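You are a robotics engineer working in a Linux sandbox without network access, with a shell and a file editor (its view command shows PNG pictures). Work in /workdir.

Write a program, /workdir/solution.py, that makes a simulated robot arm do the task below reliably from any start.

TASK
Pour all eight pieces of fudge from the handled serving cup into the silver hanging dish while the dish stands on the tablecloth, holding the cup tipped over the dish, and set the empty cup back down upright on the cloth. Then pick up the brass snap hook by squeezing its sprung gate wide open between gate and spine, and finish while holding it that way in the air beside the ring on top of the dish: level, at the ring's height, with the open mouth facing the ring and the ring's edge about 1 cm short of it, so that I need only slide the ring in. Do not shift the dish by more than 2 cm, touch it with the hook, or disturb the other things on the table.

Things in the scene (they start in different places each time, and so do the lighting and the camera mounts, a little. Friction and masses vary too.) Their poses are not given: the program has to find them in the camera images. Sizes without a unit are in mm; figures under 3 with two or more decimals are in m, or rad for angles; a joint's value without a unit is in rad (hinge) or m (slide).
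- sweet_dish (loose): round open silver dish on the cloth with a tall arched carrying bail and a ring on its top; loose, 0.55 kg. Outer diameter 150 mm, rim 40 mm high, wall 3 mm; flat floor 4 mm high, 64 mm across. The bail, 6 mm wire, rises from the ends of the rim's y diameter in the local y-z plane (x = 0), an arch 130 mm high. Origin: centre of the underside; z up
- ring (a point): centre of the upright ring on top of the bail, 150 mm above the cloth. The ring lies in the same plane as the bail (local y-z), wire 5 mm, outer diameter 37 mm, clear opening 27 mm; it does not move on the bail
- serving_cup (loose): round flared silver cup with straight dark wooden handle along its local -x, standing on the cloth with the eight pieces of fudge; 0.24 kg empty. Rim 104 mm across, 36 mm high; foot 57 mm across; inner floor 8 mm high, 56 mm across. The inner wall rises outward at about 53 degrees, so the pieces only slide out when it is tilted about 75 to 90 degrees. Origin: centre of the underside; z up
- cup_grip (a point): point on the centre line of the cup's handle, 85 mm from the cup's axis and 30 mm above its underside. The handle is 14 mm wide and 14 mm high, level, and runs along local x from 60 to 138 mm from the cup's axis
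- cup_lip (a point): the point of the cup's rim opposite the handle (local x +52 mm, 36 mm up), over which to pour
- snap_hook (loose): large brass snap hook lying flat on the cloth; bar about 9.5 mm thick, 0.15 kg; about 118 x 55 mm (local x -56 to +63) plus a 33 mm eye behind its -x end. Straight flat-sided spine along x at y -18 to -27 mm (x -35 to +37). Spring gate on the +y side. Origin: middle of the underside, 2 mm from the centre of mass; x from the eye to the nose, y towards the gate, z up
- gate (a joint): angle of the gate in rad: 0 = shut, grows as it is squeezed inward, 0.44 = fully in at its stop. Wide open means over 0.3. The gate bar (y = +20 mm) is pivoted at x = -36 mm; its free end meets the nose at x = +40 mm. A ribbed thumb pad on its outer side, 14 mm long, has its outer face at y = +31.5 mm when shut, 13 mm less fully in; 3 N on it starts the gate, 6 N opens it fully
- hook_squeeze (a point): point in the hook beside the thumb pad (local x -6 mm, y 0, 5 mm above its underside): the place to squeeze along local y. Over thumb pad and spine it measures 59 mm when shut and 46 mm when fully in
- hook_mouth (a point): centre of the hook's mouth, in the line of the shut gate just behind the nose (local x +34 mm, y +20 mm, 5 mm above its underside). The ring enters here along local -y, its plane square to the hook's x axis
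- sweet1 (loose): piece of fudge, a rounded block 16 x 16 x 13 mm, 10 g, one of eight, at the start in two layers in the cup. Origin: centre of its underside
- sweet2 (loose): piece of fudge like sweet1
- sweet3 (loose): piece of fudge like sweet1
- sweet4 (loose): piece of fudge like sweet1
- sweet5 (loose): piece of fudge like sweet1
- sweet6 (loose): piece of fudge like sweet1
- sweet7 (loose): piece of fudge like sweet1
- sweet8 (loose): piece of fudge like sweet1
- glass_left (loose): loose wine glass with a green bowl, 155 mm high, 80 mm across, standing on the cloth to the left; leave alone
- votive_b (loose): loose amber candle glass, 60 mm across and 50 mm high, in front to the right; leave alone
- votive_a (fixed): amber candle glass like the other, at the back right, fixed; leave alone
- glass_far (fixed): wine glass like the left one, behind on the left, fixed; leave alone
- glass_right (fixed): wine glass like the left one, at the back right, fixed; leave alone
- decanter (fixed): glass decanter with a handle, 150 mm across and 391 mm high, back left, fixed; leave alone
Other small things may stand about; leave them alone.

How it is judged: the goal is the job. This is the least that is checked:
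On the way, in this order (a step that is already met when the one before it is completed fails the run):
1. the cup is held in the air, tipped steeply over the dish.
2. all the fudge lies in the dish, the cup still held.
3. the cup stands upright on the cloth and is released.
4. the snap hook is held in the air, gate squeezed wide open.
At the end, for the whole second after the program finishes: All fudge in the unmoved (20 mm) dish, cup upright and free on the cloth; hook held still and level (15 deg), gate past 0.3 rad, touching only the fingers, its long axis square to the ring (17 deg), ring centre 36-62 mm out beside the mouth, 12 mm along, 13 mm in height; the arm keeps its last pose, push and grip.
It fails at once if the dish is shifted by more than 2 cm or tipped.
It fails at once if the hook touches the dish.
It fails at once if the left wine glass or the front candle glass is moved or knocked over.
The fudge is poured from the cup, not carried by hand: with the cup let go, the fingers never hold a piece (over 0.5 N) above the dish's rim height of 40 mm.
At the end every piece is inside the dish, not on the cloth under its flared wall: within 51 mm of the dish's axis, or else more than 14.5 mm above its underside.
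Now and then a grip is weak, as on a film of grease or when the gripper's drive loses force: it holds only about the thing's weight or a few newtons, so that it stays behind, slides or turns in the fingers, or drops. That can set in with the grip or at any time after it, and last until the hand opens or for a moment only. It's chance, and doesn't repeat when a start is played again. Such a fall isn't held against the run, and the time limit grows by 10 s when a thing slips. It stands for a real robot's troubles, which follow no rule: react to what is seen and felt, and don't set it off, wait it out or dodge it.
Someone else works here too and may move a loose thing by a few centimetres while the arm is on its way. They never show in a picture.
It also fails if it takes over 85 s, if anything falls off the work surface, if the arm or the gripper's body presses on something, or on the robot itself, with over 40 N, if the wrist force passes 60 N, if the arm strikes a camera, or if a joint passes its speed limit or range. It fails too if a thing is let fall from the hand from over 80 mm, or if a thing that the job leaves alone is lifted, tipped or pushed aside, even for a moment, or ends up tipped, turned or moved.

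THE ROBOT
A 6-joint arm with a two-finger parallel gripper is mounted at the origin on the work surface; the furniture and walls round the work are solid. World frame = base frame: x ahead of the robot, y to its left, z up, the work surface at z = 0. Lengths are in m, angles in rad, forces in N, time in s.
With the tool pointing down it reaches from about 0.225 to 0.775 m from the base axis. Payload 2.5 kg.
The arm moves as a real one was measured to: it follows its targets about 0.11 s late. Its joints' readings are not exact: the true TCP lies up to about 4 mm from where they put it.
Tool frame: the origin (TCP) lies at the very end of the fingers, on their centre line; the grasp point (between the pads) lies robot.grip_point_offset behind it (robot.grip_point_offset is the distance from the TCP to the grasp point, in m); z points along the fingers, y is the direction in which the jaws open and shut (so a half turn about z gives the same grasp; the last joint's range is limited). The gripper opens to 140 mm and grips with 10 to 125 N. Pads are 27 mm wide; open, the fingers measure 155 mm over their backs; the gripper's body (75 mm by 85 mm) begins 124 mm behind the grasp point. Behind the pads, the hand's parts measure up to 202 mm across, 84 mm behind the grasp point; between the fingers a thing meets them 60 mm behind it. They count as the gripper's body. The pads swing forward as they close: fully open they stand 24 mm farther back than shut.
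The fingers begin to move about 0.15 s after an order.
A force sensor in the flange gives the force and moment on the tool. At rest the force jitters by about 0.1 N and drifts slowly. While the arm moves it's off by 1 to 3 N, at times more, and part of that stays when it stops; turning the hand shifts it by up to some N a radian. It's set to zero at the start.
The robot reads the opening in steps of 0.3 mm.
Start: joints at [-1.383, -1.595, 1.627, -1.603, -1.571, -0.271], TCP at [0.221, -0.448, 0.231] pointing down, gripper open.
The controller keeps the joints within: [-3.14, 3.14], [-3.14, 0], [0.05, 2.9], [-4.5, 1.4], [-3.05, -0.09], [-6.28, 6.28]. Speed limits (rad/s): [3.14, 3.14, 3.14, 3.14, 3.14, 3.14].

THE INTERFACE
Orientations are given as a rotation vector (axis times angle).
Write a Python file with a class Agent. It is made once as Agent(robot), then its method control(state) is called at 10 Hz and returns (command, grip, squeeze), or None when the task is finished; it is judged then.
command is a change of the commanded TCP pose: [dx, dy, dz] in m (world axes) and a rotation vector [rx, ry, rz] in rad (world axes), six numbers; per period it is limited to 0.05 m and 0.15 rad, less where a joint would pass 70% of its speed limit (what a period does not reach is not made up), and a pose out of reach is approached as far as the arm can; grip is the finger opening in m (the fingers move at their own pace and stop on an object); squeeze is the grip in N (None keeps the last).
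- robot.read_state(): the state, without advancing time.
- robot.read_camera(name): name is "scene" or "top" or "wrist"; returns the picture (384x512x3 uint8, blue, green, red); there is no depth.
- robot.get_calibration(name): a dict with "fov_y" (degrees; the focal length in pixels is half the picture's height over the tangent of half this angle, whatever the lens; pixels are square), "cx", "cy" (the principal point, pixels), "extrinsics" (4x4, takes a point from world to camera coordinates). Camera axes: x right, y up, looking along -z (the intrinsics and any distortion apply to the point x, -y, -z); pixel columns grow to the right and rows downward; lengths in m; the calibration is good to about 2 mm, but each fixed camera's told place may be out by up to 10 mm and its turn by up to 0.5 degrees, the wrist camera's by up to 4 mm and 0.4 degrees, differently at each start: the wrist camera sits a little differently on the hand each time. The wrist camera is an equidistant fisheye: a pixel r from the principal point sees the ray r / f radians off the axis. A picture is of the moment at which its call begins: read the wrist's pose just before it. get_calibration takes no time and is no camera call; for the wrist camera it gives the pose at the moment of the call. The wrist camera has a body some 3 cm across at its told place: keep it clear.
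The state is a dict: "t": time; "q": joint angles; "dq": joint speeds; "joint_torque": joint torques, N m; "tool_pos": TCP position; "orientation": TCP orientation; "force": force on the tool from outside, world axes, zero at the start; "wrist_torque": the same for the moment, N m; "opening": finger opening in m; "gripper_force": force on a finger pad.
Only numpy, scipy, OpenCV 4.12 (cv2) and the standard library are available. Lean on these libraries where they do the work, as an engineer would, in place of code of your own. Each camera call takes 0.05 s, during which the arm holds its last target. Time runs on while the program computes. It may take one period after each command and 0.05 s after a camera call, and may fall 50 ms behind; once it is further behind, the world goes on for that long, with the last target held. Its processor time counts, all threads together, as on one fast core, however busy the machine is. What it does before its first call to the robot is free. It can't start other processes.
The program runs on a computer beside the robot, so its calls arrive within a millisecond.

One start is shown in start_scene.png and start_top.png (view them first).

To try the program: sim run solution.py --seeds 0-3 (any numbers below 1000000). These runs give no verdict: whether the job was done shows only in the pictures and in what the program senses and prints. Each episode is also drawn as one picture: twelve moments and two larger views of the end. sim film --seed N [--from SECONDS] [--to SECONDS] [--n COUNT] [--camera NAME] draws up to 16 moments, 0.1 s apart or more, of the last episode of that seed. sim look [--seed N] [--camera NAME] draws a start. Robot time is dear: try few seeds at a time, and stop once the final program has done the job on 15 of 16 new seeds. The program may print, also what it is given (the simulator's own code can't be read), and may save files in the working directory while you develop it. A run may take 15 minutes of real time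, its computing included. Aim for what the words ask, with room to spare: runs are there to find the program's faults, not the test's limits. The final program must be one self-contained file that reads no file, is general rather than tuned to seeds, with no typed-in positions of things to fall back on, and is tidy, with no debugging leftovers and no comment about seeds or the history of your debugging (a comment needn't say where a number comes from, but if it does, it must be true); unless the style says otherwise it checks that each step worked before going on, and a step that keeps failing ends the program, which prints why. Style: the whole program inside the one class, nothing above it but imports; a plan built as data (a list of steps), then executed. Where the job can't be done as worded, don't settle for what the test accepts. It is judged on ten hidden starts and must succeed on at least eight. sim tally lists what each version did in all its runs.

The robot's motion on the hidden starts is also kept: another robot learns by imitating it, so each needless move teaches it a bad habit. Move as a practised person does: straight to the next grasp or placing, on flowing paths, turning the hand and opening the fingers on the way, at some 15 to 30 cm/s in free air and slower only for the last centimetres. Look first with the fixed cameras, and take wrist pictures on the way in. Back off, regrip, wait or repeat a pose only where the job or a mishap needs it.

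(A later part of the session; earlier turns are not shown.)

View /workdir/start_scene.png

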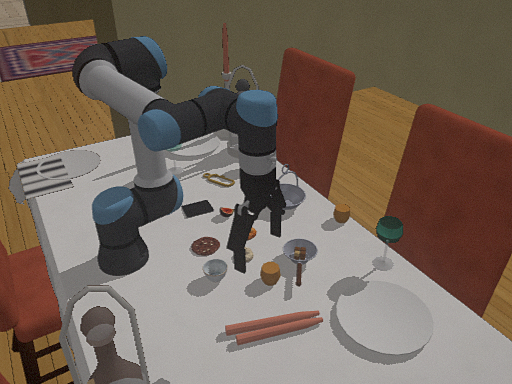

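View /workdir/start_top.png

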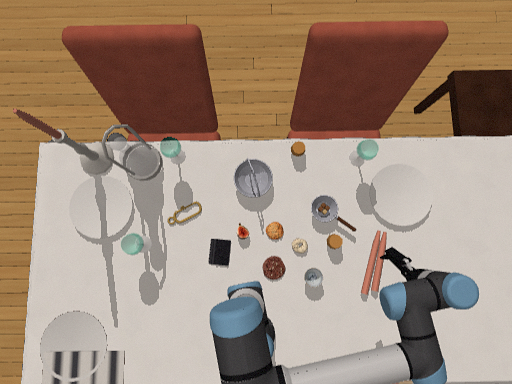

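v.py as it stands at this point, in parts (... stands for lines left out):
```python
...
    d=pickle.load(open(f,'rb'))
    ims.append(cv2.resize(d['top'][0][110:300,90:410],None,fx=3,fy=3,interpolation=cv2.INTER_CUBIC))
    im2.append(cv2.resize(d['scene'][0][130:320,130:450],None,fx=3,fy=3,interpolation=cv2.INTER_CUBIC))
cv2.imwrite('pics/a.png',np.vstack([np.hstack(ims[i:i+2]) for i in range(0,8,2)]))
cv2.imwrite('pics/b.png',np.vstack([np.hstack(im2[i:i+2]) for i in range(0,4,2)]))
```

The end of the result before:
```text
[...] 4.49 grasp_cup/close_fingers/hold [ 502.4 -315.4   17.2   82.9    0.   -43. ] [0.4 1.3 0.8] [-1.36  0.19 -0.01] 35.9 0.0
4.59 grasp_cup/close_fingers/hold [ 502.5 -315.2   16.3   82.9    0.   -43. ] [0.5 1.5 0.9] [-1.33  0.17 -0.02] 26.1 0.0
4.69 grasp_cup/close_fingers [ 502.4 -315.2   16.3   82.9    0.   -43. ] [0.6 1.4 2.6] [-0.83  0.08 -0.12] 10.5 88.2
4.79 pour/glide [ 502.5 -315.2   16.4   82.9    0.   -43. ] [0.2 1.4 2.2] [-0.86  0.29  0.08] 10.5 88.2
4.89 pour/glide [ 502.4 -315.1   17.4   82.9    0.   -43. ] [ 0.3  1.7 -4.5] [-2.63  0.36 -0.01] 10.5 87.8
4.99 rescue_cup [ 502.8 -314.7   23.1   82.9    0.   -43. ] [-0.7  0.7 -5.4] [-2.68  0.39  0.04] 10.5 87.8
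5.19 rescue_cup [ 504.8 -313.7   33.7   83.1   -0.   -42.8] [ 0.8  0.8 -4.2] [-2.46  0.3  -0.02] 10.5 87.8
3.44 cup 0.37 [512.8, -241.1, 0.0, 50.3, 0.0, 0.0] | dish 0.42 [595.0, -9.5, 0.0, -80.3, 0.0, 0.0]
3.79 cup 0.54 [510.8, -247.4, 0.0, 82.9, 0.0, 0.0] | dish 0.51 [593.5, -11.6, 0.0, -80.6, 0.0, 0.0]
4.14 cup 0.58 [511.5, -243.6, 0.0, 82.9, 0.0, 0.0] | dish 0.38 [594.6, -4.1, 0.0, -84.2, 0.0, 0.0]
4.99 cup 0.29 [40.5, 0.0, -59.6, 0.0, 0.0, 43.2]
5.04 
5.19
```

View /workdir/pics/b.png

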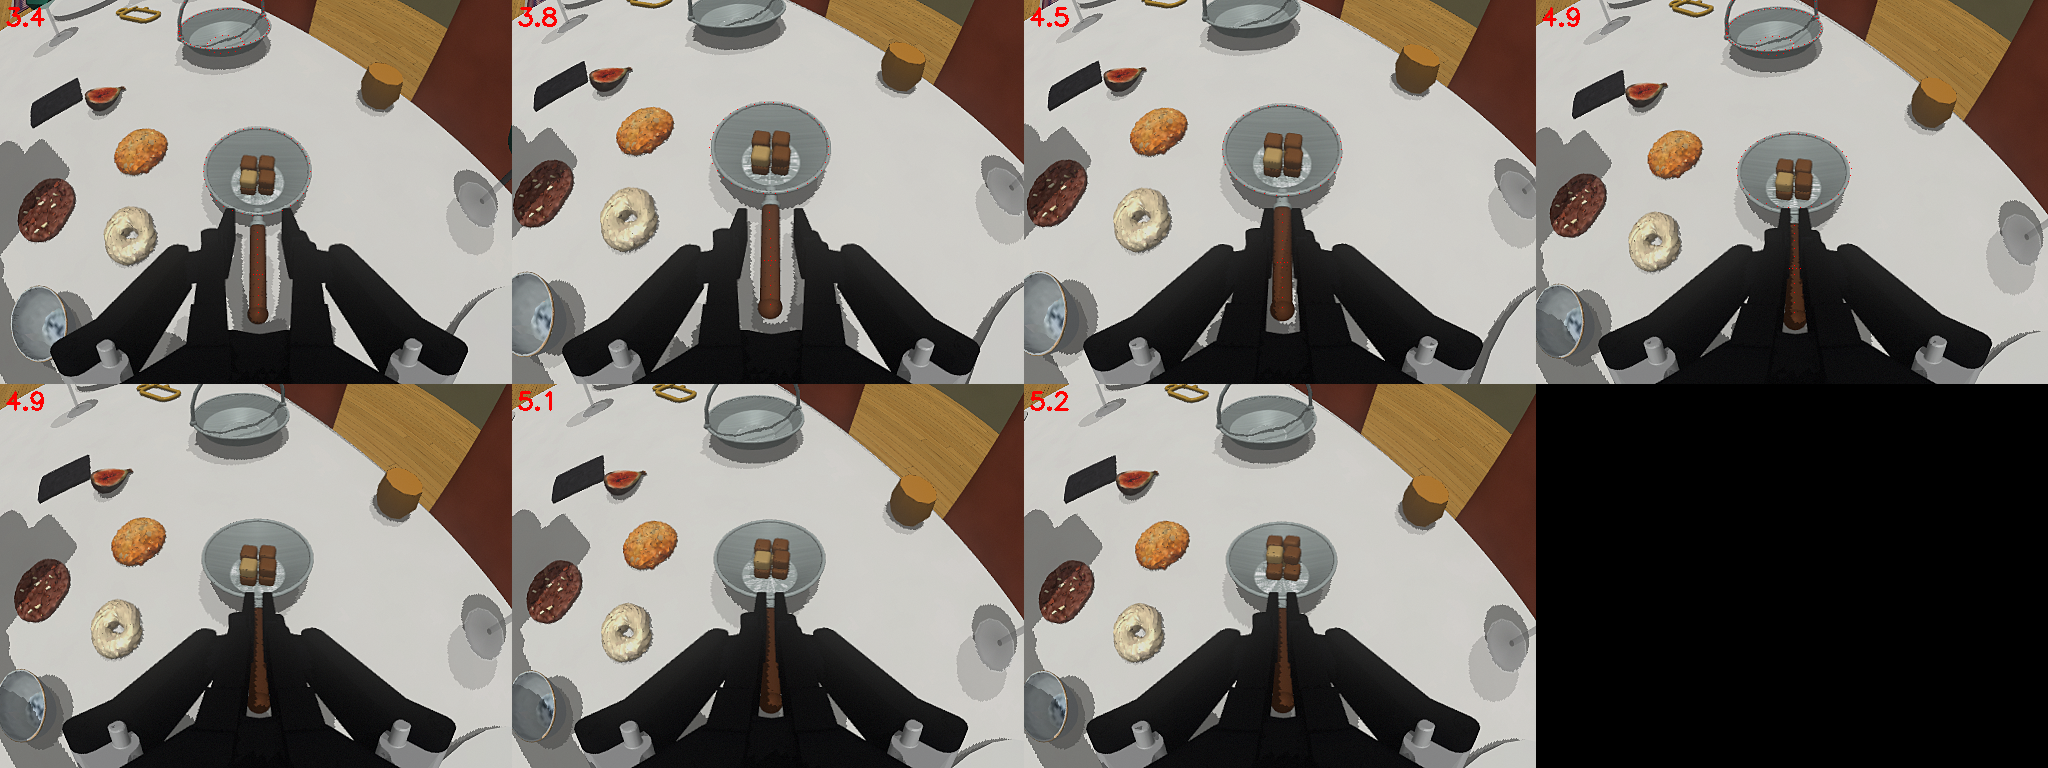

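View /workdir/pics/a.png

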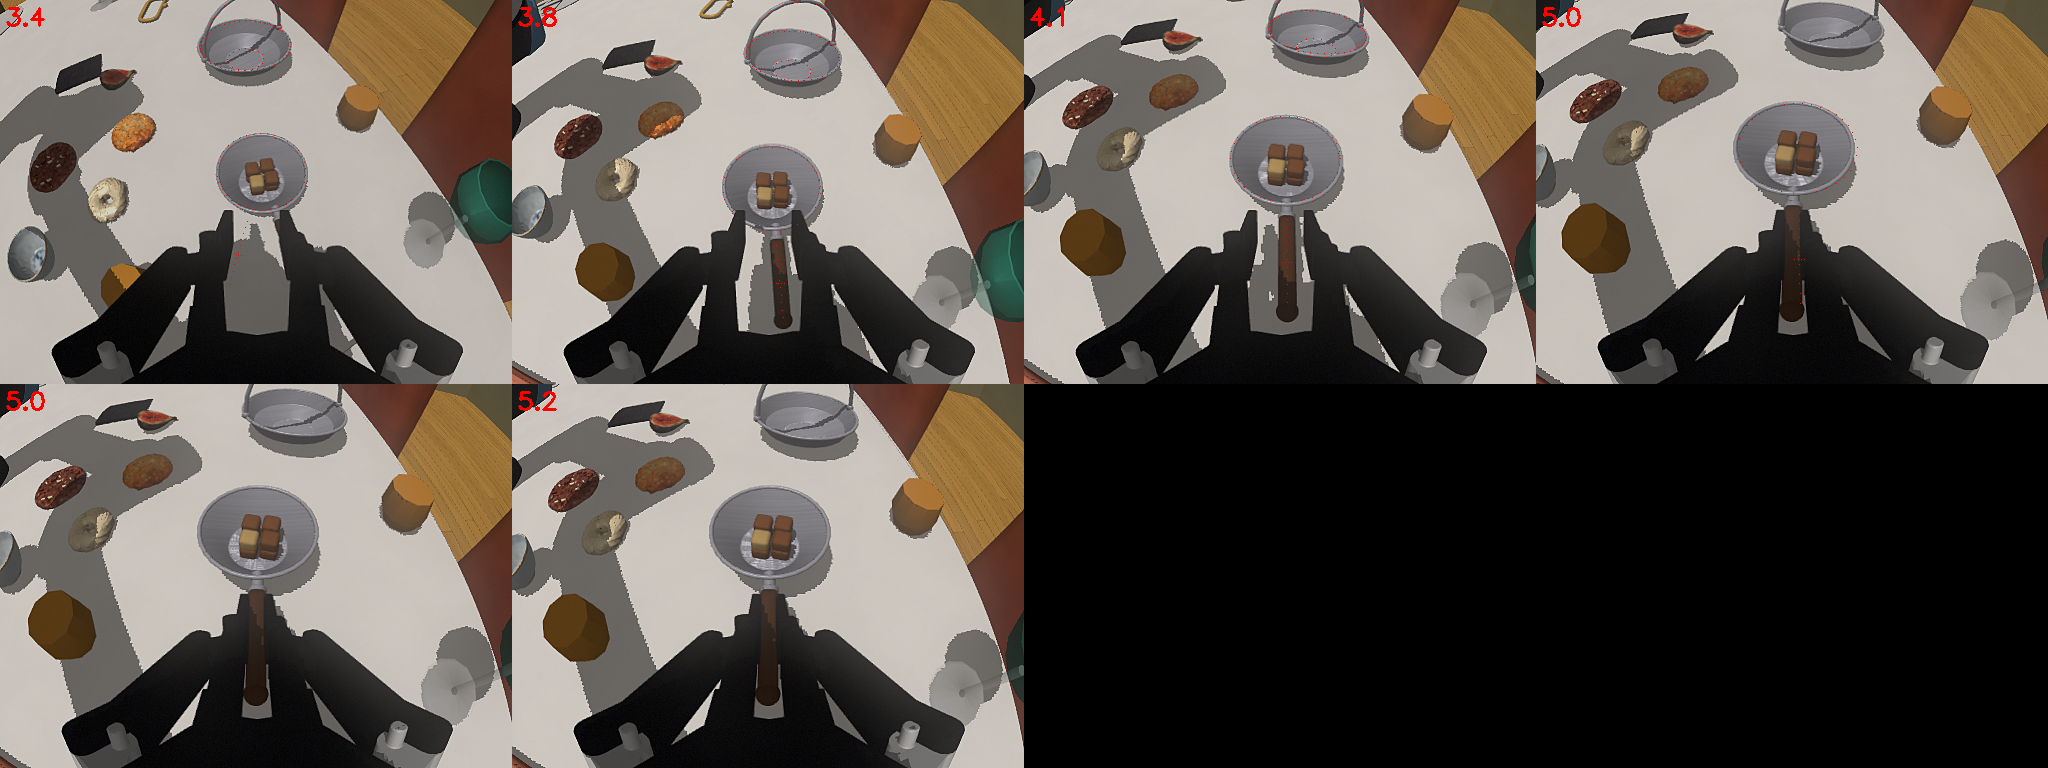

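```bash
cd /workdir; cat > t2.py <<'E'
from off import *
out=[]
for f in sorted(glob.glob('data/run_*')):
    D=pickle.load(open(f,'rb'));p=D['pics'][0];r=Fake();a=A(r);a.fits=[];r.set(p['st'],wrist=(p['im'],p['cal']));a.state=p['st'];a.calibrate_wrist();v=a.look('wrist')
    tips=a.moved(v['hand'],np.array([(0.0135,s*.07,.024) for s in (1,-1)]))
    im=cv2.resize(p['im'][195:275,100:410],None,fx=3,fy=3,interpolation=0)
    for u in a.project(v,tips): cv2.circle(im,(int((u[0]-100+.5)*3),int((u[1]-195+.5)*3)),2,(0,0,255),-1)
    cv2.putText(im,f[-12:]+str((a.mount_error*1000).round(1)),(300,25),0,.6,(0,0,255),2);out.append(im)
out=out[:len(out)//2*2] if len(out)%2==0 else out+[out[0]*0]
cv2.imwrite('pics/b.png',np.vstack([np.hstack(out[i:i+2]) for i in range(0,len(out),2)]))
E
python3 t2.py
cat > t3.py <<'E'
from off import *
from scipy.optimize import minimize
runs=[]
for f in sorted(glob.glob('data/run_*')):
    D=pickle.load(open(f,'rb'));r=Fake();a=A(r);a.fits=[];a.white=D['white'];a.mount_error=D['mount']
    if len(D['pics'])<40: continue
    for p in D['pics']:
        for n,T,sc,H in p['fits']:
            if n=='dish' and sc>.6 and p['name']=='wrist' and p['st']['opening']>.03:
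                r.set(p['st'],wrist=(p['im'],p['cal']));v=a.look('wrist');T=T.copy();T[2,3]=-.002
                T,_=a.fit(v,'dish',T,(.002,.002,.002,.03,0,0));runs.append((v,T,p['im']))
print(len(runs),np.mean([T[2,3] for v,T,_ in runs]))
# mean rectified views
acc=[];acc2=[]
y,z=np.meshgrid(np.arange(-.1,.1,.00025),np.arange(.18,-.02,-.00025))
for v,T,im in runs:
    c=np.linalg.inv(v['extrinsics']@T)[:3,3]
    if abs(c[0])/c[2]>.45: acc.append(a.sample(im,a.project(v,a.moved(T,np.stack([0*y,y,z],-1)))).astype('f4'))
    if np.hypot(*c[:2])/c[2]<.35: acc2.append(a.sample(im,a.project(v,a.moved(T,np.stack([z-.08,y,0*y+.04],-1)))).astype('f4'))
print(len(acc),len(acc2));A1=np.median(acc,0).astype('u1');A2=np.median(acc2,0).astype('u1')
for c in a.models['dish']['centre']:
    if abs(c[0])<1e-6 and c[2]>.041: cv2.circle(A1,(int((c[1]+.1)*4000),int((.18-c[2])*4000)),2,(0,0,255),-1)
for rr in (32,56,75): cv2.ellipse(A2,(400,400),(rr*4,rr*4),0,20,70,(0,0,255))
cv2.imwrite('pics/a.png',np.hstack([A1,A2]))
for zz in (.004,.010,.014,.018,.022,.040):
    row=[]
    for rr in np.arange(.028,.080,.001):
        s=0
        for v,T,im in runs[::3]:
            i,o=(a.sample(v['bright'],a.project(v,a.moved(T,a.circle(rr+d,zz,40)))[None]) for d in(-.001,.001));d=o-i;s+=(d/(abs(d)+.12)).mean()
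        row.append(s/len(runs[::3]))
    print(zz,' '.join(f'{28+i}:{x*100:.0f}' for i,x in enumerate(row) if abs(x)>.13))
E
python3 t3.py
```

View /workdir/pics/b.png

View /workdir/pics/a.png

```text
73 8.328767123287673e-05
33 29
0.004 75:14 76:15 77:14 78:13
0.01 60:-14 61:-15 62:-15 63:-14 76:15 77:15 78:15 79:16
0.014 58:-15 59:-18 60:-19 61:-18 62:-16 63:-13 75:13 76:16 77:17 78:17 79:18
0.018 56:-14 57:-23 58:-30 59:-34 60:-31 61:-22 76:16 77:18 78:19 79:20
0.022 56:-22 57:-34 58:-43 59:-45 60:-38 61:-25 76:17 77:20 78:22 79:24
0.04 70:18 71:27 72:31 73:28 74:19 75:19 76:24 77:32 78:33 79:30
```

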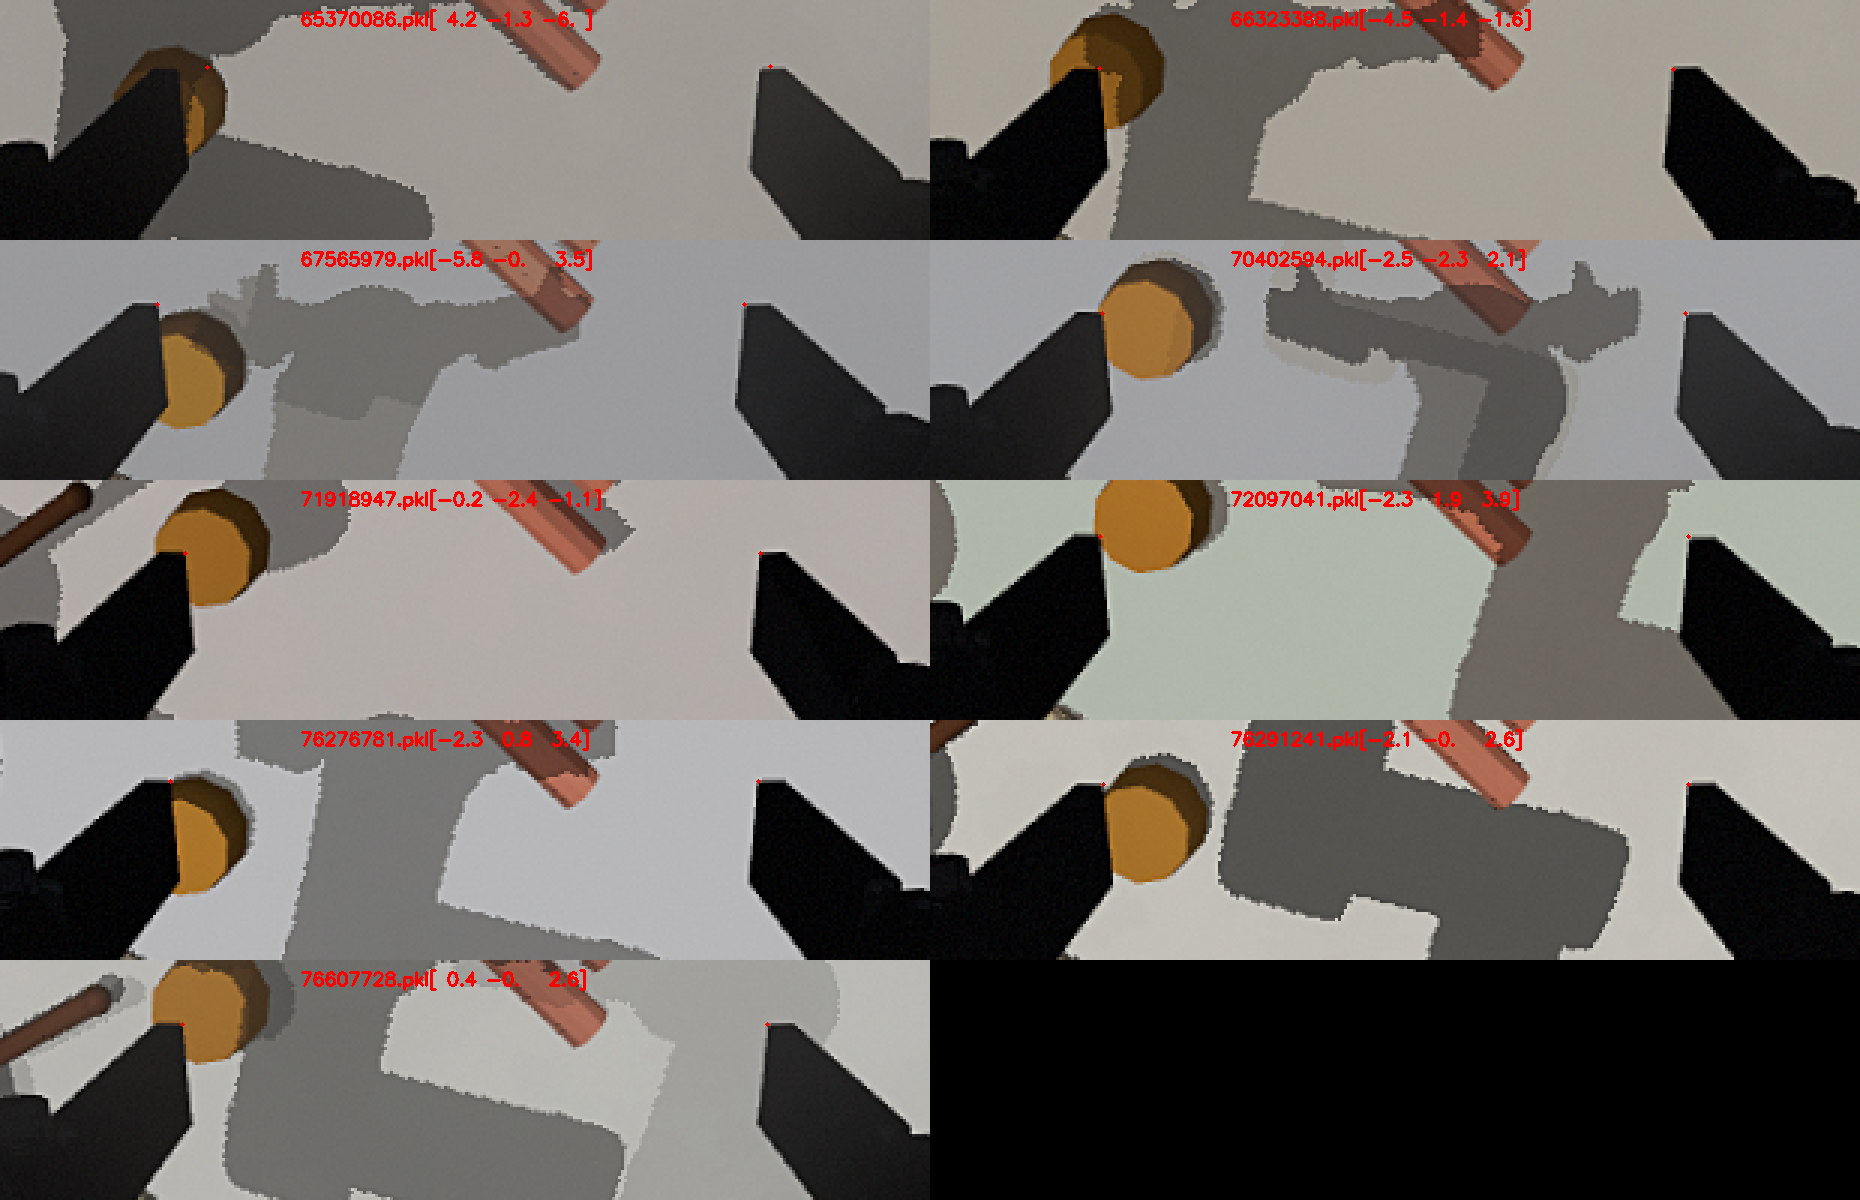

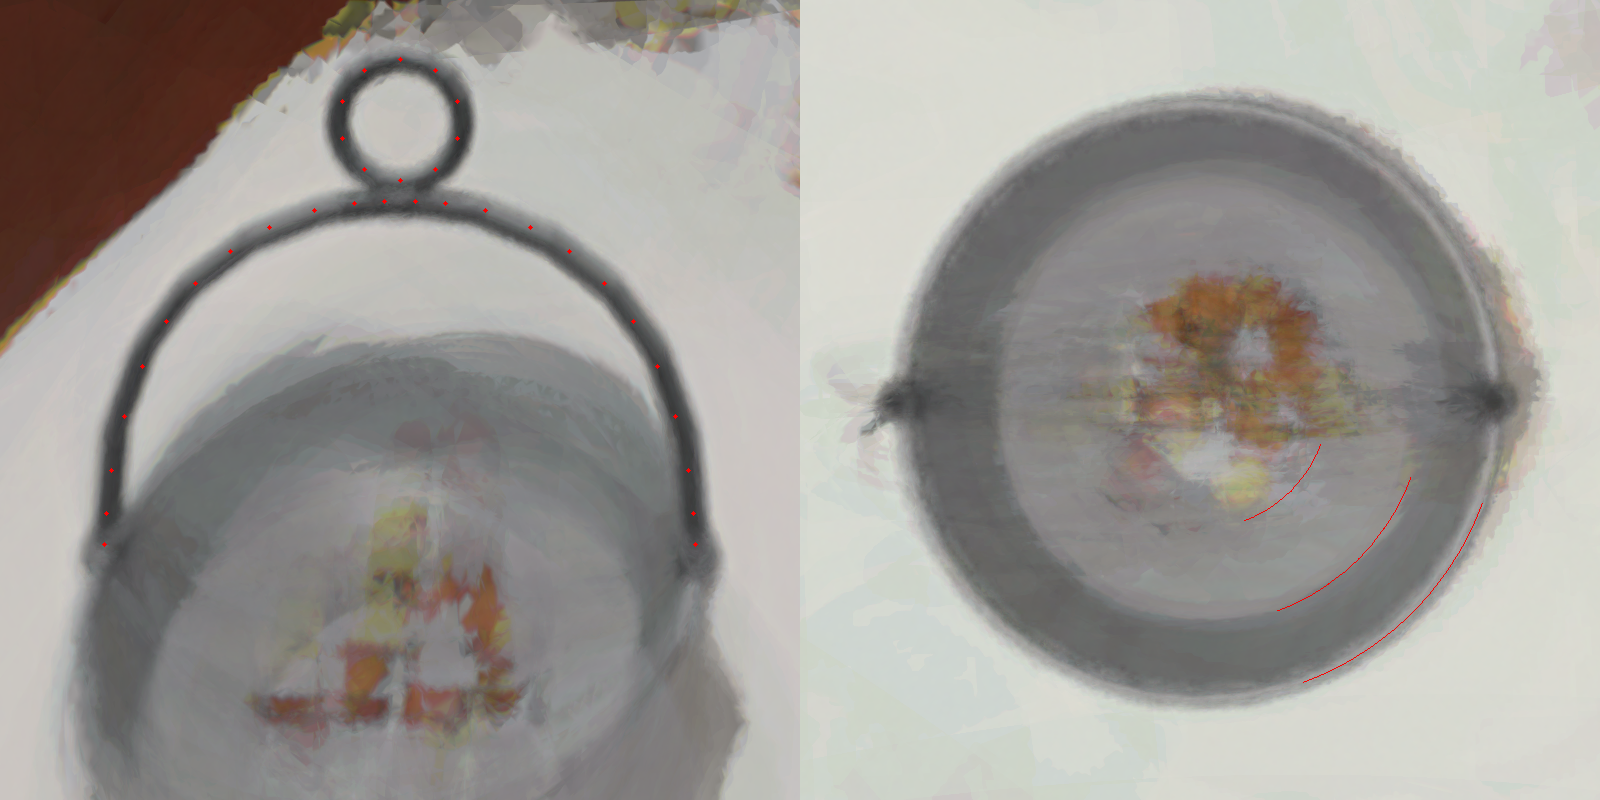

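```bash
cd /workdir; cp solution.py v1.py; python3 - <<'E'
s=open('solution.py').read()
def rep(a,b):
    global s
    assert a in s,a
    s=s.replace(a,b)
def block(a,b,new):
    global s
    i=s.index(a);j=s.index(b,i);s=s[:i]+new+s[j:]
rep("0.26, 0.16, 0.05","0.29, 0.16, 0.05")
rep("0.078, 40.0","0.078, 30.0")
rep("HOOK_WIDE_OPEN = 0.049 ","HOOK_WIDE_OPEN = 0.047 ")
rep('''    POUR_TILT =''','''    HINGE_SQUEEZE = 10.0          # light enough for the handle to turn between the pads
    POUR_TILT =''')
block("        self.things = {}","        self.run = ",'''        self.things = {}          # world poses
        self.seen_at = {}         # when the wrist camera last saw each thing
        self.readings = {}        # recent pose readings, for steadying
        self.in_hand = None       # pose of the held thing in the hand frame
        self.cloth_z = 0.0        # height of the cloth as the arm reads it
        self.state = self.hand = self.start_yaw = self.first_top_view = None
        self.grip, self.squeeze = 0.14, self.CUP_SQUEEZE
        self.white, self.mount_error = np.full(3, 190, np.float32), np.zeros(3)
        # name, action, remedy if it fails, step to go on from after the remedy
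        self.plan = [
            ("survey", self.survey, None, "survey"),
            ("grasp cup", self.grasp_cup, self.back_off, "find cup"),
            ("pour", self.pour, self.rescue_cup, "find cup"),
            ("set cup down", self.set_cup_down, self.rescue_cup, "find cup"),
            ("find cup", self.find_cup, self.back_off, "find cup"),
            ("check cup is empty", self.check_cup_empty, None, "grasp cup"),
            ("check for spills", self.check_spills, None, "check for spills"),
            ("grasp hook", self.grasp_hook, self.find_hook_again, "grasp hook"),
            ("offer hook", self.offer_hook, self.rescue_hook, "grasp hook"),
        ]
''')
rep("        self.ticks += 1\n","")
block("    def survey(self):","    # ------------------------------------------------------------------ motion",'''    def survey(self):
        """Corrects the wrist camera's mount and finds the three things from above."""
        self.calibrate_wrist()
        self.first_top_view = self.look("top", set_white=True)
        for name in ("cup", "dish", "hook"):
            self.require(self.find(self.first_top_view, name), f"the {name} is not in the top picture")
        yield from ()

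    def grasp_cup(self):
        grasp = self.at(self.CUP_GRIP, pitch=self.CUP_LEAN) @ self.at((0, 0, -self.robot.grip_point_offset))

        def route():
            goal = self.vector(self.things["cup"] @ grasp, self.start_yaw + np.pi / 2)
            descent = [(self.raised(goal, 0.10), self.FAST), (self.raised(goal, 0.04), self.STEADY), (goal, self.SLOW)]
            return descent[1:] if regrip else descent

        regrip = np.linalg.norm((self.things["cup"] @ grasp - self.hand)[:2, 3]) < 0.05
        self.grip, self.squeeze = self.CUP_OPENING, self.CUP_SQUEEZE
        yield from self.glide(route, feel=self.feel_free, watch=lambda: self.track("cup", "dish"))
        self.require(self.recently_seen("cup"), "the wrist camera lost the cup")
        yield from self.close_fingers()
        self.feel_cup()
        hand = self.measured_hand()
        self.in_hand = self.centred(np.linalg.inv(hand) @ self.things["cup"], self.CUP_GRIP)
        self.things["cup"] = hand @ self.in_hand

    def pour(self):
        lip = self.in_hand @ self.at(self.CUP_LIP)
        start = self.vector(self.hand @ lip)

        def route():
            return [(self.raised(start, 0.045), self.STEADY),
                    (self.lip_pose(0.100, 0.094, np.radians(5)), self.FAST),
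                    (self.lip_pose(0.038, 0.082, np.radians(28)), self.STEADY),
                    (self.lip_pose(0.032, 0.058, np.radians(58)), 0.12),
                    (self.lip_pose(0.032, 0.055, self.POUR_TILT), 0.09)]

        yield from self.glide(route, lip, self.feel_cup, self.watch_cup)
        for extra in np.radians([0, 7, 13]):
            if extra:
                further = self.lip_pose(0.032 + 0.1 * extra, 0.060, self.POUR_TILT + extra)
                yield from self.glide(lambda: [(further, self.STEADY)], lip, self.feel_cup)
            for _ in range(3):
                yield from self.hold(2)
                view = self.watch_cup()
                if not self.fudge_in(view, view["hand"] @ self.in_hand):
                    return
        raise self.Mishap("fudge stays in the cup")

    def set_cup_down(self):
        lip = self.in_hand @ self.at(self.CUP_LIP)
        home = self.vector(self.things["cup"] @ self.at(self.CUP_LIP), self.yaw_of_hand())
        route = [(self.lip_pose(0.042, 0.066, np.radians(60)), self.FAST),
                 (self.lip_pose(0.060, 0.088, np.radians(25)), self.FAST),
                 (self.lip_pose(0.110, 0.096, 0.0), self.FAST),
                 (self.raised(home, 0.045), self.STEADY), (self.raised(home, 0.0015), self.SLOW)]
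        yield from self.glide(lambda: route, lip, self.feel_cup, self.watch_cup)
        yield from self.touch_down(0.0006, 0.0018, 1.5)
        yield from self.open_fingers(self.CUP_OPENING)

    def find_cup(self):
        self.require(self.find_again("cup", self.things["cup"]), "the cup is not to be seen upright on the cloth")
        yield from ()

    def check_cup_empty(self):
        self.require(not self.fudge_in(self.last_view, self.things["cup"]), "there is still fudge in the cup")
        yield from ()

    def check_spills(self):
        """Looks from above for fudge-sized warm spots on the cloth that were not there at the start."""
        view = self.look("top")
        dish = self.things["dish"][:2, 3]
        points = self.grid(dish, 0.3, 0.01)
        now, before = (self.sample(each["warm"], self.project(each, points)) for each in (view, self.first_top_view))
        before = cv2.dilate(before, np.ones((3, 3), np.uint8))
        count, labels = cv2.connectedComponents((now > 0.5).astype(np.uint8))
        for label in range(1, count):
            spot = labels == label
            place = points[spot].mean(axis=0)[:2]
            apart = all(np.linalg.norm(place - self.things[name][:2, 3]) > clear
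                        for name, clear in (("dish", 0.085), ("hook", 0.13)))
            handle = np.linalg.norm(place - self.moved(self.things["cup"], self.CUP_GRIP[None])[0, :2]) < 0.08
            self.require(not (apart and not handle and 10 <= spot.sum() <= 60 and before[spot].max() < 0.3),
                         "fudge lies on the cloth, and may not be carried to the dish by hand")
        yield from ()

    def grasp_hook(self):
        start = self.vector(self.hand, self.start_yaw + np.pi / 2)
        hover = np.r_[self.HOOK_GRIP[:2], 0.0035 - self.pad_setback(self.HOOK_OPENING)]
        across_table = np.linalg.norm(self.things["hook"][:2, 3] - start[:2]) > 0.3

        def route():
            goal = self.vector(self.things["hook"] @ self.at(hover), self.start_yaw)
            descent = [(self.raised(goal, 0.12), self.FAST), (self.raised(goal, 0.04), self.STEADY), (goal, 0.02)]
            if not across_table:
                return descent[1:] if start[2] < 0.08 else descent
            over = [start + share * (goal - start) for share in (0.22, 0.72)]
            for point in over:
                point[2] = self.RING[2] + 0.08
            return [(self.raised(start, 0.07), self.FAST)] + [(point, self.FAST) for point in over] + descent

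        def watch():
            if self.hand[2, 3] > 0.08:
                self.grip = self.HOOK_OPENING
            self.track("hook", "dish")

        self.squeeze = self.HOOK_SQUEEZE
        yield from self.glide(route, feel=self.feel_free, watch=watch)
        self.require(self.recently_seen("hook"), "the wrist camera lost the hook")
        contact = yield from self.touch_down(0.0008, 0.010, 2.5)
        self.require(contact is not None, "the fingers did not find the cloth")
        self.cloth_z = contact + self.pad_setback(self.HOOK_OPENING)
        shut = self.hand.copy()     # the pads swing down as they close, so the hand rises to match
        shut[2, 3] = self.cloth_z - self.pad_setback(self.HOOK_WIDE_OPEN) + self.TIP_CLEARANCE
        yield shut
        yield from self.close_fingers()
        self.feel_hook()
        self.hook_grasp = self.vector(self.hand, self.start_yaw)
        self.in_hand = np.linalg.inv(self.measured_hand()) @ self.at((0, 0, self.cloth_z)) @ self.things["hook"]
        self.in_hand[1, 3] = self.HOOK_SPINE - self.state["opening"] / 2
        self.readings.pop("held hook", None)

    def offer_hook(self):
        start = self.hook_grasp

        def hand_for(gap):
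            ring = self.facing(self.things["dish"], start[3]) @ self.at(self.RING + (0, 0, self.cloth_z))
            hook = ring @ self.at(-self.RING_BY_HOOK - (0, gap, 0))
            return self.vector(hook @ np.linalg.inv(self.in_hand), start[3])

        def route():
            return [(self.raised(start, 0.12), self.FAST), (self.raised(hand_for(0.05), 0.01), self.FAST),
                    (hand_for(0.022), self.STEADY), (hand_for(0.0), self.SLOW)]

        yield from self.glide(route, feel=self.feel_hook, watch=self.watch_hook)
        for _ in range(4):
            yield from self.hold(2)
            self.watch_hook()
            self.feel_hook()
            goal = hand_for(0.0)
            miss = goal - self.vector(self.measured_hand(), goal[3])
            if np.linalg.norm(miss[:3]) < 0.003 and np.linalg.norm(miss[3:]) < 0.06:
                return
            yield from self.glide(lambda: [(goal, self.SLOW)], feel=self.feel_hook)
        raise self.Mishap("the hook does not settle beside the ring")

    # ------------------------------------------------------------------ remedies

    def back_off(self):
        """Lets go and rises far enough to see what lies under the hand."""
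        yield from self.open_fingers(max(self.grip, self.CUP_OPENING))
        goal = self.raised(self.vector(self.hand), 0.04)
        yield from self.glide(lambda: [(goal, self.STEADY)])

    def rescue_cup(self):
        """Stands a cup that has turned in the fingers back in its place; over the dish it is emptied first."""
        yield from self.hold(2)
        cup = self.sagging_cup()
        if cup is not None and np.linalg.norm((cup @ self.at(self.CUP_LIP) - self.things["dish"])[:2, 3]) < 0.064:
            cup = yield from self.empty_sagging_cup(cup)
        if cup is None:
            self.things["cup"][:2, 3] = (self.measured_hand() @ self.in_hand)[:2, 3]
            yield from self.open_fingers(self.CUP_OPENING)
            return
        home = self.vector(self.things["cup"] @ self.at(self.CUP_LIP), self.yaw_of_hand())
        pinch = self.at((0, 0, self.robot.grip_point_offset))
        here = self.vector(self.hand @ pinch, home[3])
        if here[2] > 0.11 or here[5] > self.CUP_LEAN + 0.3:
            # High enough for the cup to hang free, whether the grip is back or not.
            above = np.r_[(self.matrix(home) @ self.at((-0.03, 0, 0)))[:2, 3], 0.195, home[3], 0.0, self.CUP_LEAN]
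            clear = np.r_[here[:2] + 0.1 * (above[:2] - here[:2]), 0.215, here[3:]]
            yield from self.glide(lambda: [(clear, self.STEADY), (self.raised(above, 0.02), 0.2), (above, self.STEADY)], pinch)
            yield from self.hold(3)
            cup = self.sagging_cup()
            if cup is None:
                yield from self.open_fingers(self.CUP_OPENING)
                return
        held_at = (np.linalg.inv(cup @ self.at(self.CUP_LIP)) @ self.measured_hand() @ pinch)[:3, 3]

        def resting(tilt):
            """Where the pinch is when the cup rests at home on its lip or the edge of its foot."""
            lip_height = max(0.0, 0.036 * np.cos(tilt) - 0.0235 * np.sin(tilt))
            lip = self.at((home[0], home[1], lip_height), home[3], tilt)
            return np.r_[(lip @ self.at(held_at))[:3, 3], home[3], 0.0, self.CUP_LEAN]

        tilt = max(self.vector(cup)[5], 0.0)
        landing, here = resting(tilt), self.vector(self.hand @ pinch, home[3])
        back = np.r_[landing[:2], max(here[2], landing[2]), landing[3:]]
        yield from self.glide(lambda: [(back, self.STEADY), (landing, self.SLOW)], pinch)
        self.squeeze = self.HINGE_SQUEEZE
        arc = [(resting(share * tilt), 0.1) for share in (0.8, 0.6, 0.4, 0.2, 0.0)]
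        for point, _ in arc:
            point[2] = max(point[2], self.CUP_GRIP[2])
        yield from self.glide(lambda: arc, pinch)
        yield from self.open_fingers(self.CUP_OPENING)

    def empty_sagging_cup(self, cup):
        """Tips and shakes what is left into the dish; returns the cup's pose, or None if it has dropped."""
        for attempt in range(4):
            if cup is None or not self.fudge_in(self.last_view, cup):
                break
            lip = np.linalg.inv(self.measured_hand()) @ cup @ self.at(self.CUP_LIP)
            goal = self.lip_pose(0.036, 0.055, np.radians(80 + 15 * min(attempt, 1)))
            route = [(self.raised(goal, 0.01), self.STEADY), (goal, self.STEADY)]
            if attempt > 1:
                route += [(self.lip_pose(short, 0.055, goal[5]), self.FAST) for short in (0.055, 0.03, 0.055, 0.036)]
            yield from self.glide(lambda: route, lip)
            yield from self.hold(4)
            cup = self.sagging_cup()
        return cup

    def rescue_hook(self):
        """Lays the hook back where it was taken, if it is still between the fingers, and looks for it."""
        yield from self.hold(1)
        here = self.vector(self.hand, self.start_yaw)
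        if self.state["opening"] > 0.03:
            # Out from the ring first, and the last of the way lightly held, so that it can settle flat.
            out = self.vector(self.hand @ self.at((-0.02, -0.03, 0)), here[3]) if here[2] > 0.1 else here
            low = self.raised(self.hook_grasp, min(0.03, here[2] - self.hook_grasp[2]))
            route = [(out, self.STEADY), (np.r_[low[:2], max(low[2], 0.8 * here[2]), low[3:]], self.FAST), (low, self.STEADY)]
            yield from self.glide(lambda: route)
            self.squeeze = self.HINGE_SQUEEZE
            down = self.raised(self.hook_grasp, 0.003)
            yield from self.glide(lambda: [(down, self.SLOW)])
        yield from self.find_hook_again()

    def find_hook_again(self):
        yield from self.open_fingers(self.HOOK_OPENING)
        for _ in range(3):
            if self.find_again("hook", self.at(self.hand[:3, 3], self.yaw_of_hand())):
                return
            goal = self.raised(self.vector(self.hand), 0.06)
            yield from self.glide(lambda: [(goal, self.STEADY)])
        self.require(self.find(self.look("top"), "hook"), "the hook is not to be seen lying on the cloth")

    # ------------------------------------------------------------------ feeling and watching

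    def feel_free(self):
        self.require(np.linalg.norm(self.state["force"]) < 20, "the hand has run into something")

    def feel_cup(self):
        self.require(0.005 < self.state["opening"] < 0.018, "the handle is not between the fingers")
        self.require(self.state["gripper_force"] > 0.5 * self.squeeze, "the grip on the cup is weak")

    def feel_hook(self):
        self.require(self.state["opening"] > 0.039, "the hook is not between the fingers")
        self.require(self.state["opening"] < self.HOOK_WIDE_OPEN, "the gate is not squeezed wide open")
        self.require(self.state["gripper_force"] > 0.4 * self.squeeze, "the grip on the hook is weak")

    def track(self, *names):
        view = self.look("wrist")
        for name in names:
            if self.find(view, name, self.things[name]):
                self.seen_at[name] = self.state["t"]
        return view

    def recently_seen(self, name):
        return self.state["t"] - self.seen_at.get(name, -np.inf) < 1.0

    def find_again(self, name, near):
        view = self.look("wrist")
        return self.find(view, name, near) or self.find(view, name, near, reach=0.2, turn=np.pi)

    def watch_cup(self):
        """Checks that the cup still sits in the fingers as it was taken."""
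        view = self.track("dish")
        held = view["hand"] @ self.in_hand
        pose, score = self.fit(view, "cup", held, (0.008, 0.001, 0.004, 0, 0, 0.21), self.CUP_GRIP)
        slip = self.vector(np.linalg.inv(held @ self.at(self.CUP_GRIP)) @ pose @ self.at(self.CUP_GRIP))
        self.require(score > 0.35 and abs(slip[0]) < 0.008 and abs(slip[5]) < 0.11, "the cup has slipped in the fingers")
        return view

    def sagging_cup(self):
        """The pose of a cup that has turned or slid in the fingers, or None if it has left them."""
        view = self.look("wrist")
        if self.state["opening"] < 0.002:
            return None
        grip = view["hand"] @ self.in_hand @ self.at(self.CUP_GRIP + (-0.012, 0, -0.008))
        hanging = max(np.pi / 2 - self.vector(grip)[5], 0.0)
        middle = grip @ self.at((0, 0, 0), pitch=hanging / 2) @ self.at(-self.CUP_GRIP)
        spans = (0.024, 0.001, 0.024, 0, 0, hanging / 2 + 0.35)
        return self.fit(view, "cup", middle, spans, self.CUP_GRIP, coarseness=2)[0]

    def watch_hook(self):
        """Measures how the hook sits in the fingers."""
        view = self.track("dish")
        pose, score = self.fit(view, "open hook", view["hand"] @ self.in_hand,
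                               (0.006, 0.0015, 0.0015, 0.04, 0, 0.15), self.HOOK_GRIP)
        self.in_hand = self.steadied("held hook", np.linalg.inv(view["hand"]) @ pose, 0.016)
        self.require(score > 0.5 and abs(self.vector(self.in_hand)[5]) < 0.25, "the hook has slipped in the fingers")

    def fudge_in(self, view, cup):
        """Whether a quarter of a piece's face or more shows inside the cup's rim."""
        rim = self.project(view, self.moved(cup, self.circle(0.046, 0.036, 24)))
        inside = cv2.fillPoly(np.zeros(view["warm"].shape, np.uint8), [rim.round().astype(np.int32)], 1)
        return (view["warm"][inside > 0] > 0.5).sum() > 0.01 * inside.sum()

    def lip_pose(self, short, height, tilt):
        """The cup's lip `short` of the bail's plane, with the cup heading through the bail."""
        dish = self.vector(self.facing(self.things["dish"], self.yaw_of_hand()), self.yaw_of_hand())
        across_arm = self.wrap(2 * (np.arctan2(dish[1], dish[0]) + np.pi / 2 - dish[3])) / 2
        heading = dish[3] + np.clip(across_arm, -0.12, 0.12)
        return np.array([dish[0] - short * np.cos(heading), dish[1] - short * np.sin(heading), height,
                         heading, 0.0, tilt])

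''')
rep("    HOOK_OPENING, HOOK","    HOOK_SPINE = 0.027            # from the hook's axis to the outer face of its spine\n    HOOK_OPENING, HOOK")
rep("self.state = self.hand = self.start_yaw = self.first_top_view = None","self.state = self.hand = self.start_yaw = self.hook_grasp = None\n        self.first_top_view = self.last_view = None")
rep("frame=np.eye(4), watch=None):","frame=np.eye(4), feel=None, watch=None):")
rep("so it follows what watch() sees on the way.","so it follows what watch() sees on the way;\n        feel() is called every period, watch() every third.")
rep('''            if watch and tick''','''            if feel:
                feel()
            if watch and tick''')
rep('''    def span(self, change):''','''    def steadied(self, name, pose, jump):
        """The median of the latest readings of a pose; a jump starts them afresh."""
        readings = self.readings.setdefault(name, [])
        reading = self.vector(pose, readings[-1][3] if readings else 0.0)
        if readings and self.span((reading - np.median(readings, axis=0)) * (1, 1, 1, 0.3, 1, 1)) > jump:
            readings.clear()
        readings[:] = readings[-6:] + [reading]
        return self.matrix(np.median(readings, axis=0))

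    def span(self, change):''')
block('        bail = np.c_','        return {"cup"','''        bail = np.c_[0 * arch, 0.074 * np.sign(np.cos(arch)) * np.abs(np.cos(arch)) ** 0.95, 0.040 + 0.089 * np.sin(arch)]
        dish = [(self.circle(0.0748, 0.040, 40), 0.0027, "grey"), (self.circle(0.059, 0.023, 36), 0.0, "grey"),
                (bail, 0.003, "grey"), (self.circle(0.016, 0.0, 10)[:, [2, 0, 1]] + self.RING, 0.0025, "grey")]
        open_gate = [(flat([(2, 2), (32, -12)], 0.005), 0.0036, "warm")]
''')
rep('"open hook": self.model(body)','"open hook": self.model(body + open_gate)')
rep('''        return view

    def calibrate_wrist''','''        self.last_view = view
        return view

    def calibrate_wrist''')
rep('''        self.white = np.full(3, 190, np.float32)
        view''','''        view''')
block('        shifts = np.stack','        offset = (np.array(seen)','''        shifts = np.stack(np.meshgrid(*[np.arange(-11, 11.1, 0.25)] * 2), -1).reshape(-1, 1, 2)
        outline = np.array([(3.3, 33), (0, 0), (-9, 0), (-42, 30)])     # of the left fingertip, in pixels
        light, seen = np.exp(view["bright"]), []
        for tip, mirror in zip(self.project(view, tips), ((1, 1), (-1, 1))):
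            contrast = 0
            for a, b in zip(outline[:-1], outline[1:]):
                edge = tip + np.linspace(a, b, 14)[1:-1] * mirror + shifts
                out = np.array([a[1] - b[1], b[0] - a[0]]) / np.linalg.norm(b - a) * mirror
                inside, outside = self.sample(light, edge - out), self.sample(light, edge + out)
                step = outside - inside
                contrast += (step / (np.abs(step) + 1)).mean(axis=1)
            seen.append(tip + shifts[contrast.argmax(), 0])
''')
rep("def find(self, view, name, near=None):","def find(self, view, name, near=None, reach=0.06, turn=0.65):")
rep("0.06 + half * self.MAP_STEP","reach + half * self.MAP_STEP")
rep("np.cos(self.MAP_YAWS[index] - self.vector(near)[3]) > 0.8]","abs(self.wrap(self.MAP_YAWS[index] - near_yaw)) <= turn]")
rep("            middle = self.project","            near_yaw = self.vector(near)[3]\n            middle = self.project")
rep("if not (30 < middle[0] < 480 and 25 < middle[1] < 300):","if turn < np.pi and not (40 < middle[0] < 470 and 45 < middle[1] < 300):")
rep("(self.vector(near)[3], 0.4)","(near_yaw, 0.3)")
rep("turn, row, column = np","best, row, column = np")
rep("turns[turn]","turns[best]")
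rep("range(3 if near is None else 1)","range(3 if near is None or turn == np.pi else 1)")
block("        if score < 0.4:","        self.things[name] = pose\n        return True",'''        if score < 0.5:
            return False
''')
rep("        self.things[name] = pose\n        return True",'''        self.things[name] = self.steadied(name, pose, 0.012) if model["round"] and view["fisheye"] else pose
        return True''')
open('solution.py','w').write(s)
E
cat > t4.py <<'E'
from off import *
import sys
K=np.array([1000,1000,1000,57.3,57.3,57.3]);tt=[]
for f in sorted(glob.glob('data/run_*')):
    D=pickle.load(open(f,'rb'));r=Fake();a=A(r);a.fits=[]
    P=D['pics'];r.set(P[0]['st'],wrist=(P[0]['im'],P[0]['cal']),top=(P[1]['im'],P[1]['cal']));a.state=P[0]['st'];list(a.survey())
    print(f,(a.mount_error*1000).round(1),[round(float(x[1][1]),2) for x in a.fits])
    R={'dish':[],'cup':[]};H=[];O=[]
    for p in P[2:]:
        if p['name']!='wrist': continue
        r.set(p['st'],wrist=(p['im'],p['cal']));v=a.look('wrist')
        for n in R:
            if n=='cup' and (p['in_hand'] is not None): continue
            a.fits=[];t=time.process_time();a.find(v,n,a.things[n]);tt.append(time.process_time()-t)
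            if a.fits: T,sc=a.fits[0][1];R[n].append(np.r_[(a.vector(T,a.vector(a.things[n])[3])*K)[[0,1,3]],sc])
        if any(x[0] in('cup','bowl') for x in p['fits']) and p['st']['opening']<.02:
            G=v['hand']@p['in_hand'];T,sc=a.fit(v,'cup',G,(0.008, 0.001, 0.004, 0, 0, 0.21),a.CUP_GRIP);H.append(np.r_[(a.vector(np.linalg.inv(G@a.at(a.CUP_GRIP))@T@a.at(a.CUP_GRIP))*K)[[0,5]],sc])
        for x in p['fits']:
            if x[0]=='open hook': O.append(a.fit(v,x[0],x[1],(0.006, 0.0015, 0.0015, 0.04, 0, 0.15),a.HOOK_GRIP)[1])
    for n,x in R.items():
        x=np.array(x);g=x[x[:,3]>.5];print('  ',n,len(g),len(x),'std',g[:,:3].std(0).round(1),'max',abs(g-np.median(g,0))[:,:3].max(0).round(1),'score',np.percentile(x[:,3],[0,25,50,100]).round(2),'last',(x[-4:]-np.r_[np.median(g,0)[:3],0]).round(1).tolist() if n=='dish' else x[-3:,3].round(2))
    if H: print('   held',np.min(H,0).round(2),np.max(H,0).round(2), np.round([min(O),max(O)],2) if O else '')
print(np.percentile(tt,[50,90]))
E
OMP_NUM_THREADS=1 OPENBLAS_NUM_THREADS=1 python3 t4.py
```

```text
data/run_65370086.pkl [-1.1 -1.1  0.9] [0.8, 0.58, 0.64, 0.67, 0.43, 0.58, 0.93, 0.27, 0.28]
   dish 1 1 std [0. 0. 0.] max [0. 0. 0.] score [0.52 0.52 0.52 0.52] last [[0.0, 0.0, 0.0, 0.5]]
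   cup 5 11 std [0.3 0.5 0.3] max [0.5 0.8 0.7] score [0.37 0.46 0.49 0.7 ] last [0.37 0.55 0.59]
   held [-1.5  -1.94  0.5 ] [-1.5  -1.94  0.5 ] 
data/run_66323388.pkl [-4.7 -1.4 -1. ] [0.78, 0.62, 0.61, 0.6, 0.32, 0.25, 0.91, 0.25, 0.29]
   dish 34 49 std [0.9 1.3 2.8] max [3.8 3.7 7.9] score [0.38 0.49 0.53 0.66] last [[0.1, 0.1, 0.1, 0.5], [0.5, -0.2, 0.1, 0.5], [0.6, 0.0, 0.1, 0.5], [0.6, 0.0, 0.1, 0.5]]
   cup 11 12 std [0.9 1.1 0.5] max [2.7 2.  1.1] score [0.41 0.72 0.73 0.78] last [0.65 0.71 0.73]
   held [-1.02 -2.56  0.58] [ 0.5  -0.84  0.64] [0.75 0.78]
data/run_67565979.pkl [-5.8  0.3  4.1] [0.67, 0.42, 0.59, 0.6, 0.43, 0.36, 0.93, 0.28, 0.29]
   dish 20 40 std [1.6 2.2 2.8] max [5.5 4.8 8.2] score [0.37 0.43 0.51 0.58] last [[0.2, 0.3, 0.7, 0.5], [-0.2, 0.1, 1.1, 0.6], [0.1, 0.4, 0.7, 0.6], [0.3, 0.1, -4.6, 0.5]]
   cup 2 11 std [0.2 0.1 0.2] max [0.2 0.1 0.2] score [0.39 0.47 0.49 0.56] last [0.46 0.52 0.56]
   held [ 1.74 -2.15  0.4 ] [3.76 3.01 0.52] [0.76 0.8 ]
data/run_70402594.pkl [-2.4 -2.2  2.7] [0.8, 0.53, 0.35, 0.65, 0.55, 0.31, 0.93, 0.23, 0.22]
   dish 35 45 std [1.  1.6 1.8] max [2.6 7.1 5.7] score [0.39 0.51 0.55 0.67] last [[-0.5, 0.0, -0.3, 0.6], [-0.5, 0.0, -0.3, 0.6], [-0.5, 0.0, -0.3, 0.6], [-0.5, 0.0, -0.3, 0.6]]
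   cup 10 11 std [1.4 0.6 0.4] max [2.9 1.5 0.7] score [0.36 0.6  0.65 0.8 ] last [0.36 0.56 0.66]
   held [-0.   -4.07  0.45] [2.   1.93 0.57] [0.75 0.78]
data/run_71918947.pkl [-0.3 -2.5 -0.8] [0.83, 0.74, 0.59, 0.66, 0.45, 0.41, 0.92, 0.24, 0.27]
   dish 27 37 std [1.8 1.5 3.7] max [ 4.6  4.  10.4] score [0.44 0.5  0.55 0.66] last [[-2.1, 0.6, 0.5, 0.5], [-4.6, -1.1, 0.2, 0.5], [-1.3, 0.2, -0.2, 0.6], [-1.2, 0.7, 0.2, 0.6]]
   cup 10 10 std [2.  1.2 0.2] max [5.3 3.4 0.3] score [0.67 0.72 0.73 0.76] last [0.76 0.71 0.72]
   held [-0.24 -2.58  0.52] [ 1.5  -0.64  0.68] [0.8  0.81]
data/run_72097041.pkl [-2.3  2.1  5. ] [0.75, 0.4, 0.41, 0.66, 0.56, 0.33, 0.92, 0.23, 0.25]
   dish 25 34 std [1.2 1.5 1.9] max [2.2 4.5 5.5] score [0.41 0.5  0.57 0.72] last [[-2.2, 1.1, 1.1, 0.6], [-1.8, 0.5, 0.0, 0.6], [-1.2, 0.5, -0.3, 0.6], [-1.6, 0.5, 0.7, 0.6]]
   cup 11 11 std [1.1 1.  0.2] max [2.1 2.3 0.4] score [0.54 0.75 0.78 0.83] last [0.78 0.76 0.63]
   held [-4.5  -2.78  0.56] [-2.    0.86  0.71] [0.74 0.79]
data/run_76276781.pkl [-2.4  1.1  4.2] [0.78, 0.75, 0.41, 0.65, 0.45, 0.25, 0.93, 0.28, 0.25]
   dish 37 50 std [0.5 1.3 2.8] max [ 1.3  4.  11.1] score [0.39 0.48 0.56 0.7 ] last [[0.0, 0.2, 0.0, 0.6], [0.0, 0.2, 0.0, 0.6], [0.0, 0.2, 0.0, 0.6], [0.0, 0.2, 0.0, 0.6]]
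   cup 10 10 std [0.5 1.4 0.2] max [0.9 3.  0.3] score [0.67 0.71 0.72 0.79] last [0.72 0.69 0.71]
   held [ 0.5  -3.87  0.53] [3.26 0.86 0.67] [0.75 0.81]
data/run_76291241.pkl [-2.   0.1  3.4] [0.86, 0.75, 0.4, 0.69, 0.36, 0.37, 0.93, 0.28, 0.26]
   dish 26 36 std [0.4 1.1 1.9] max [1.4 2.1 4.1] score [0.32 0.43 0.56 0.69] last [[-0.2, 1.4, 0.6, 0.6], [-0.2, 0.3, 1.7, 0.6], [-0.2, 0.3, 0.6, 0.5], [0.5, 0.4, 0.6, 0.5]]
   cup 10 10 std [1.2 0.5 0.7] max [2.8 1.2 1.4] score [0.67 0.74 0.79 0.85] last [0.81 0.76 0.67]
   held [-0.26 -3.01  0.57] [1.5  2.58 0.67] [0.76 0.8 ]
data/run_76607728.pkl [0.4 0.1 3.2] [0.75, 0.4, 0.42, 0.61, 0.51, 0.3, 0.92, 0.25, 0.28]
Traceback (most recent call last):
  File "/workdir/t4.py", line 21, in <module>
    x=np.array(x);g=x[x[:,3]>.5];print('  ',n,len(g),len(x),'std',g[:,:3].std(0).round(1),'max',abs(g-np.median(g,0))[:,:3].max(0).round(1),'score',np.percentile(x[:,3],[0,25,50,100]).round(2),'last',(x[-4:]-np.r_[np.median(g,0)[:3],0]).round(1).tolist() if n=='dish' else x[-3:,3].round(2))
                      ~^^^^^
IndexError: too many indices for array: array is 1-dimensional, but 2 were indexed
```

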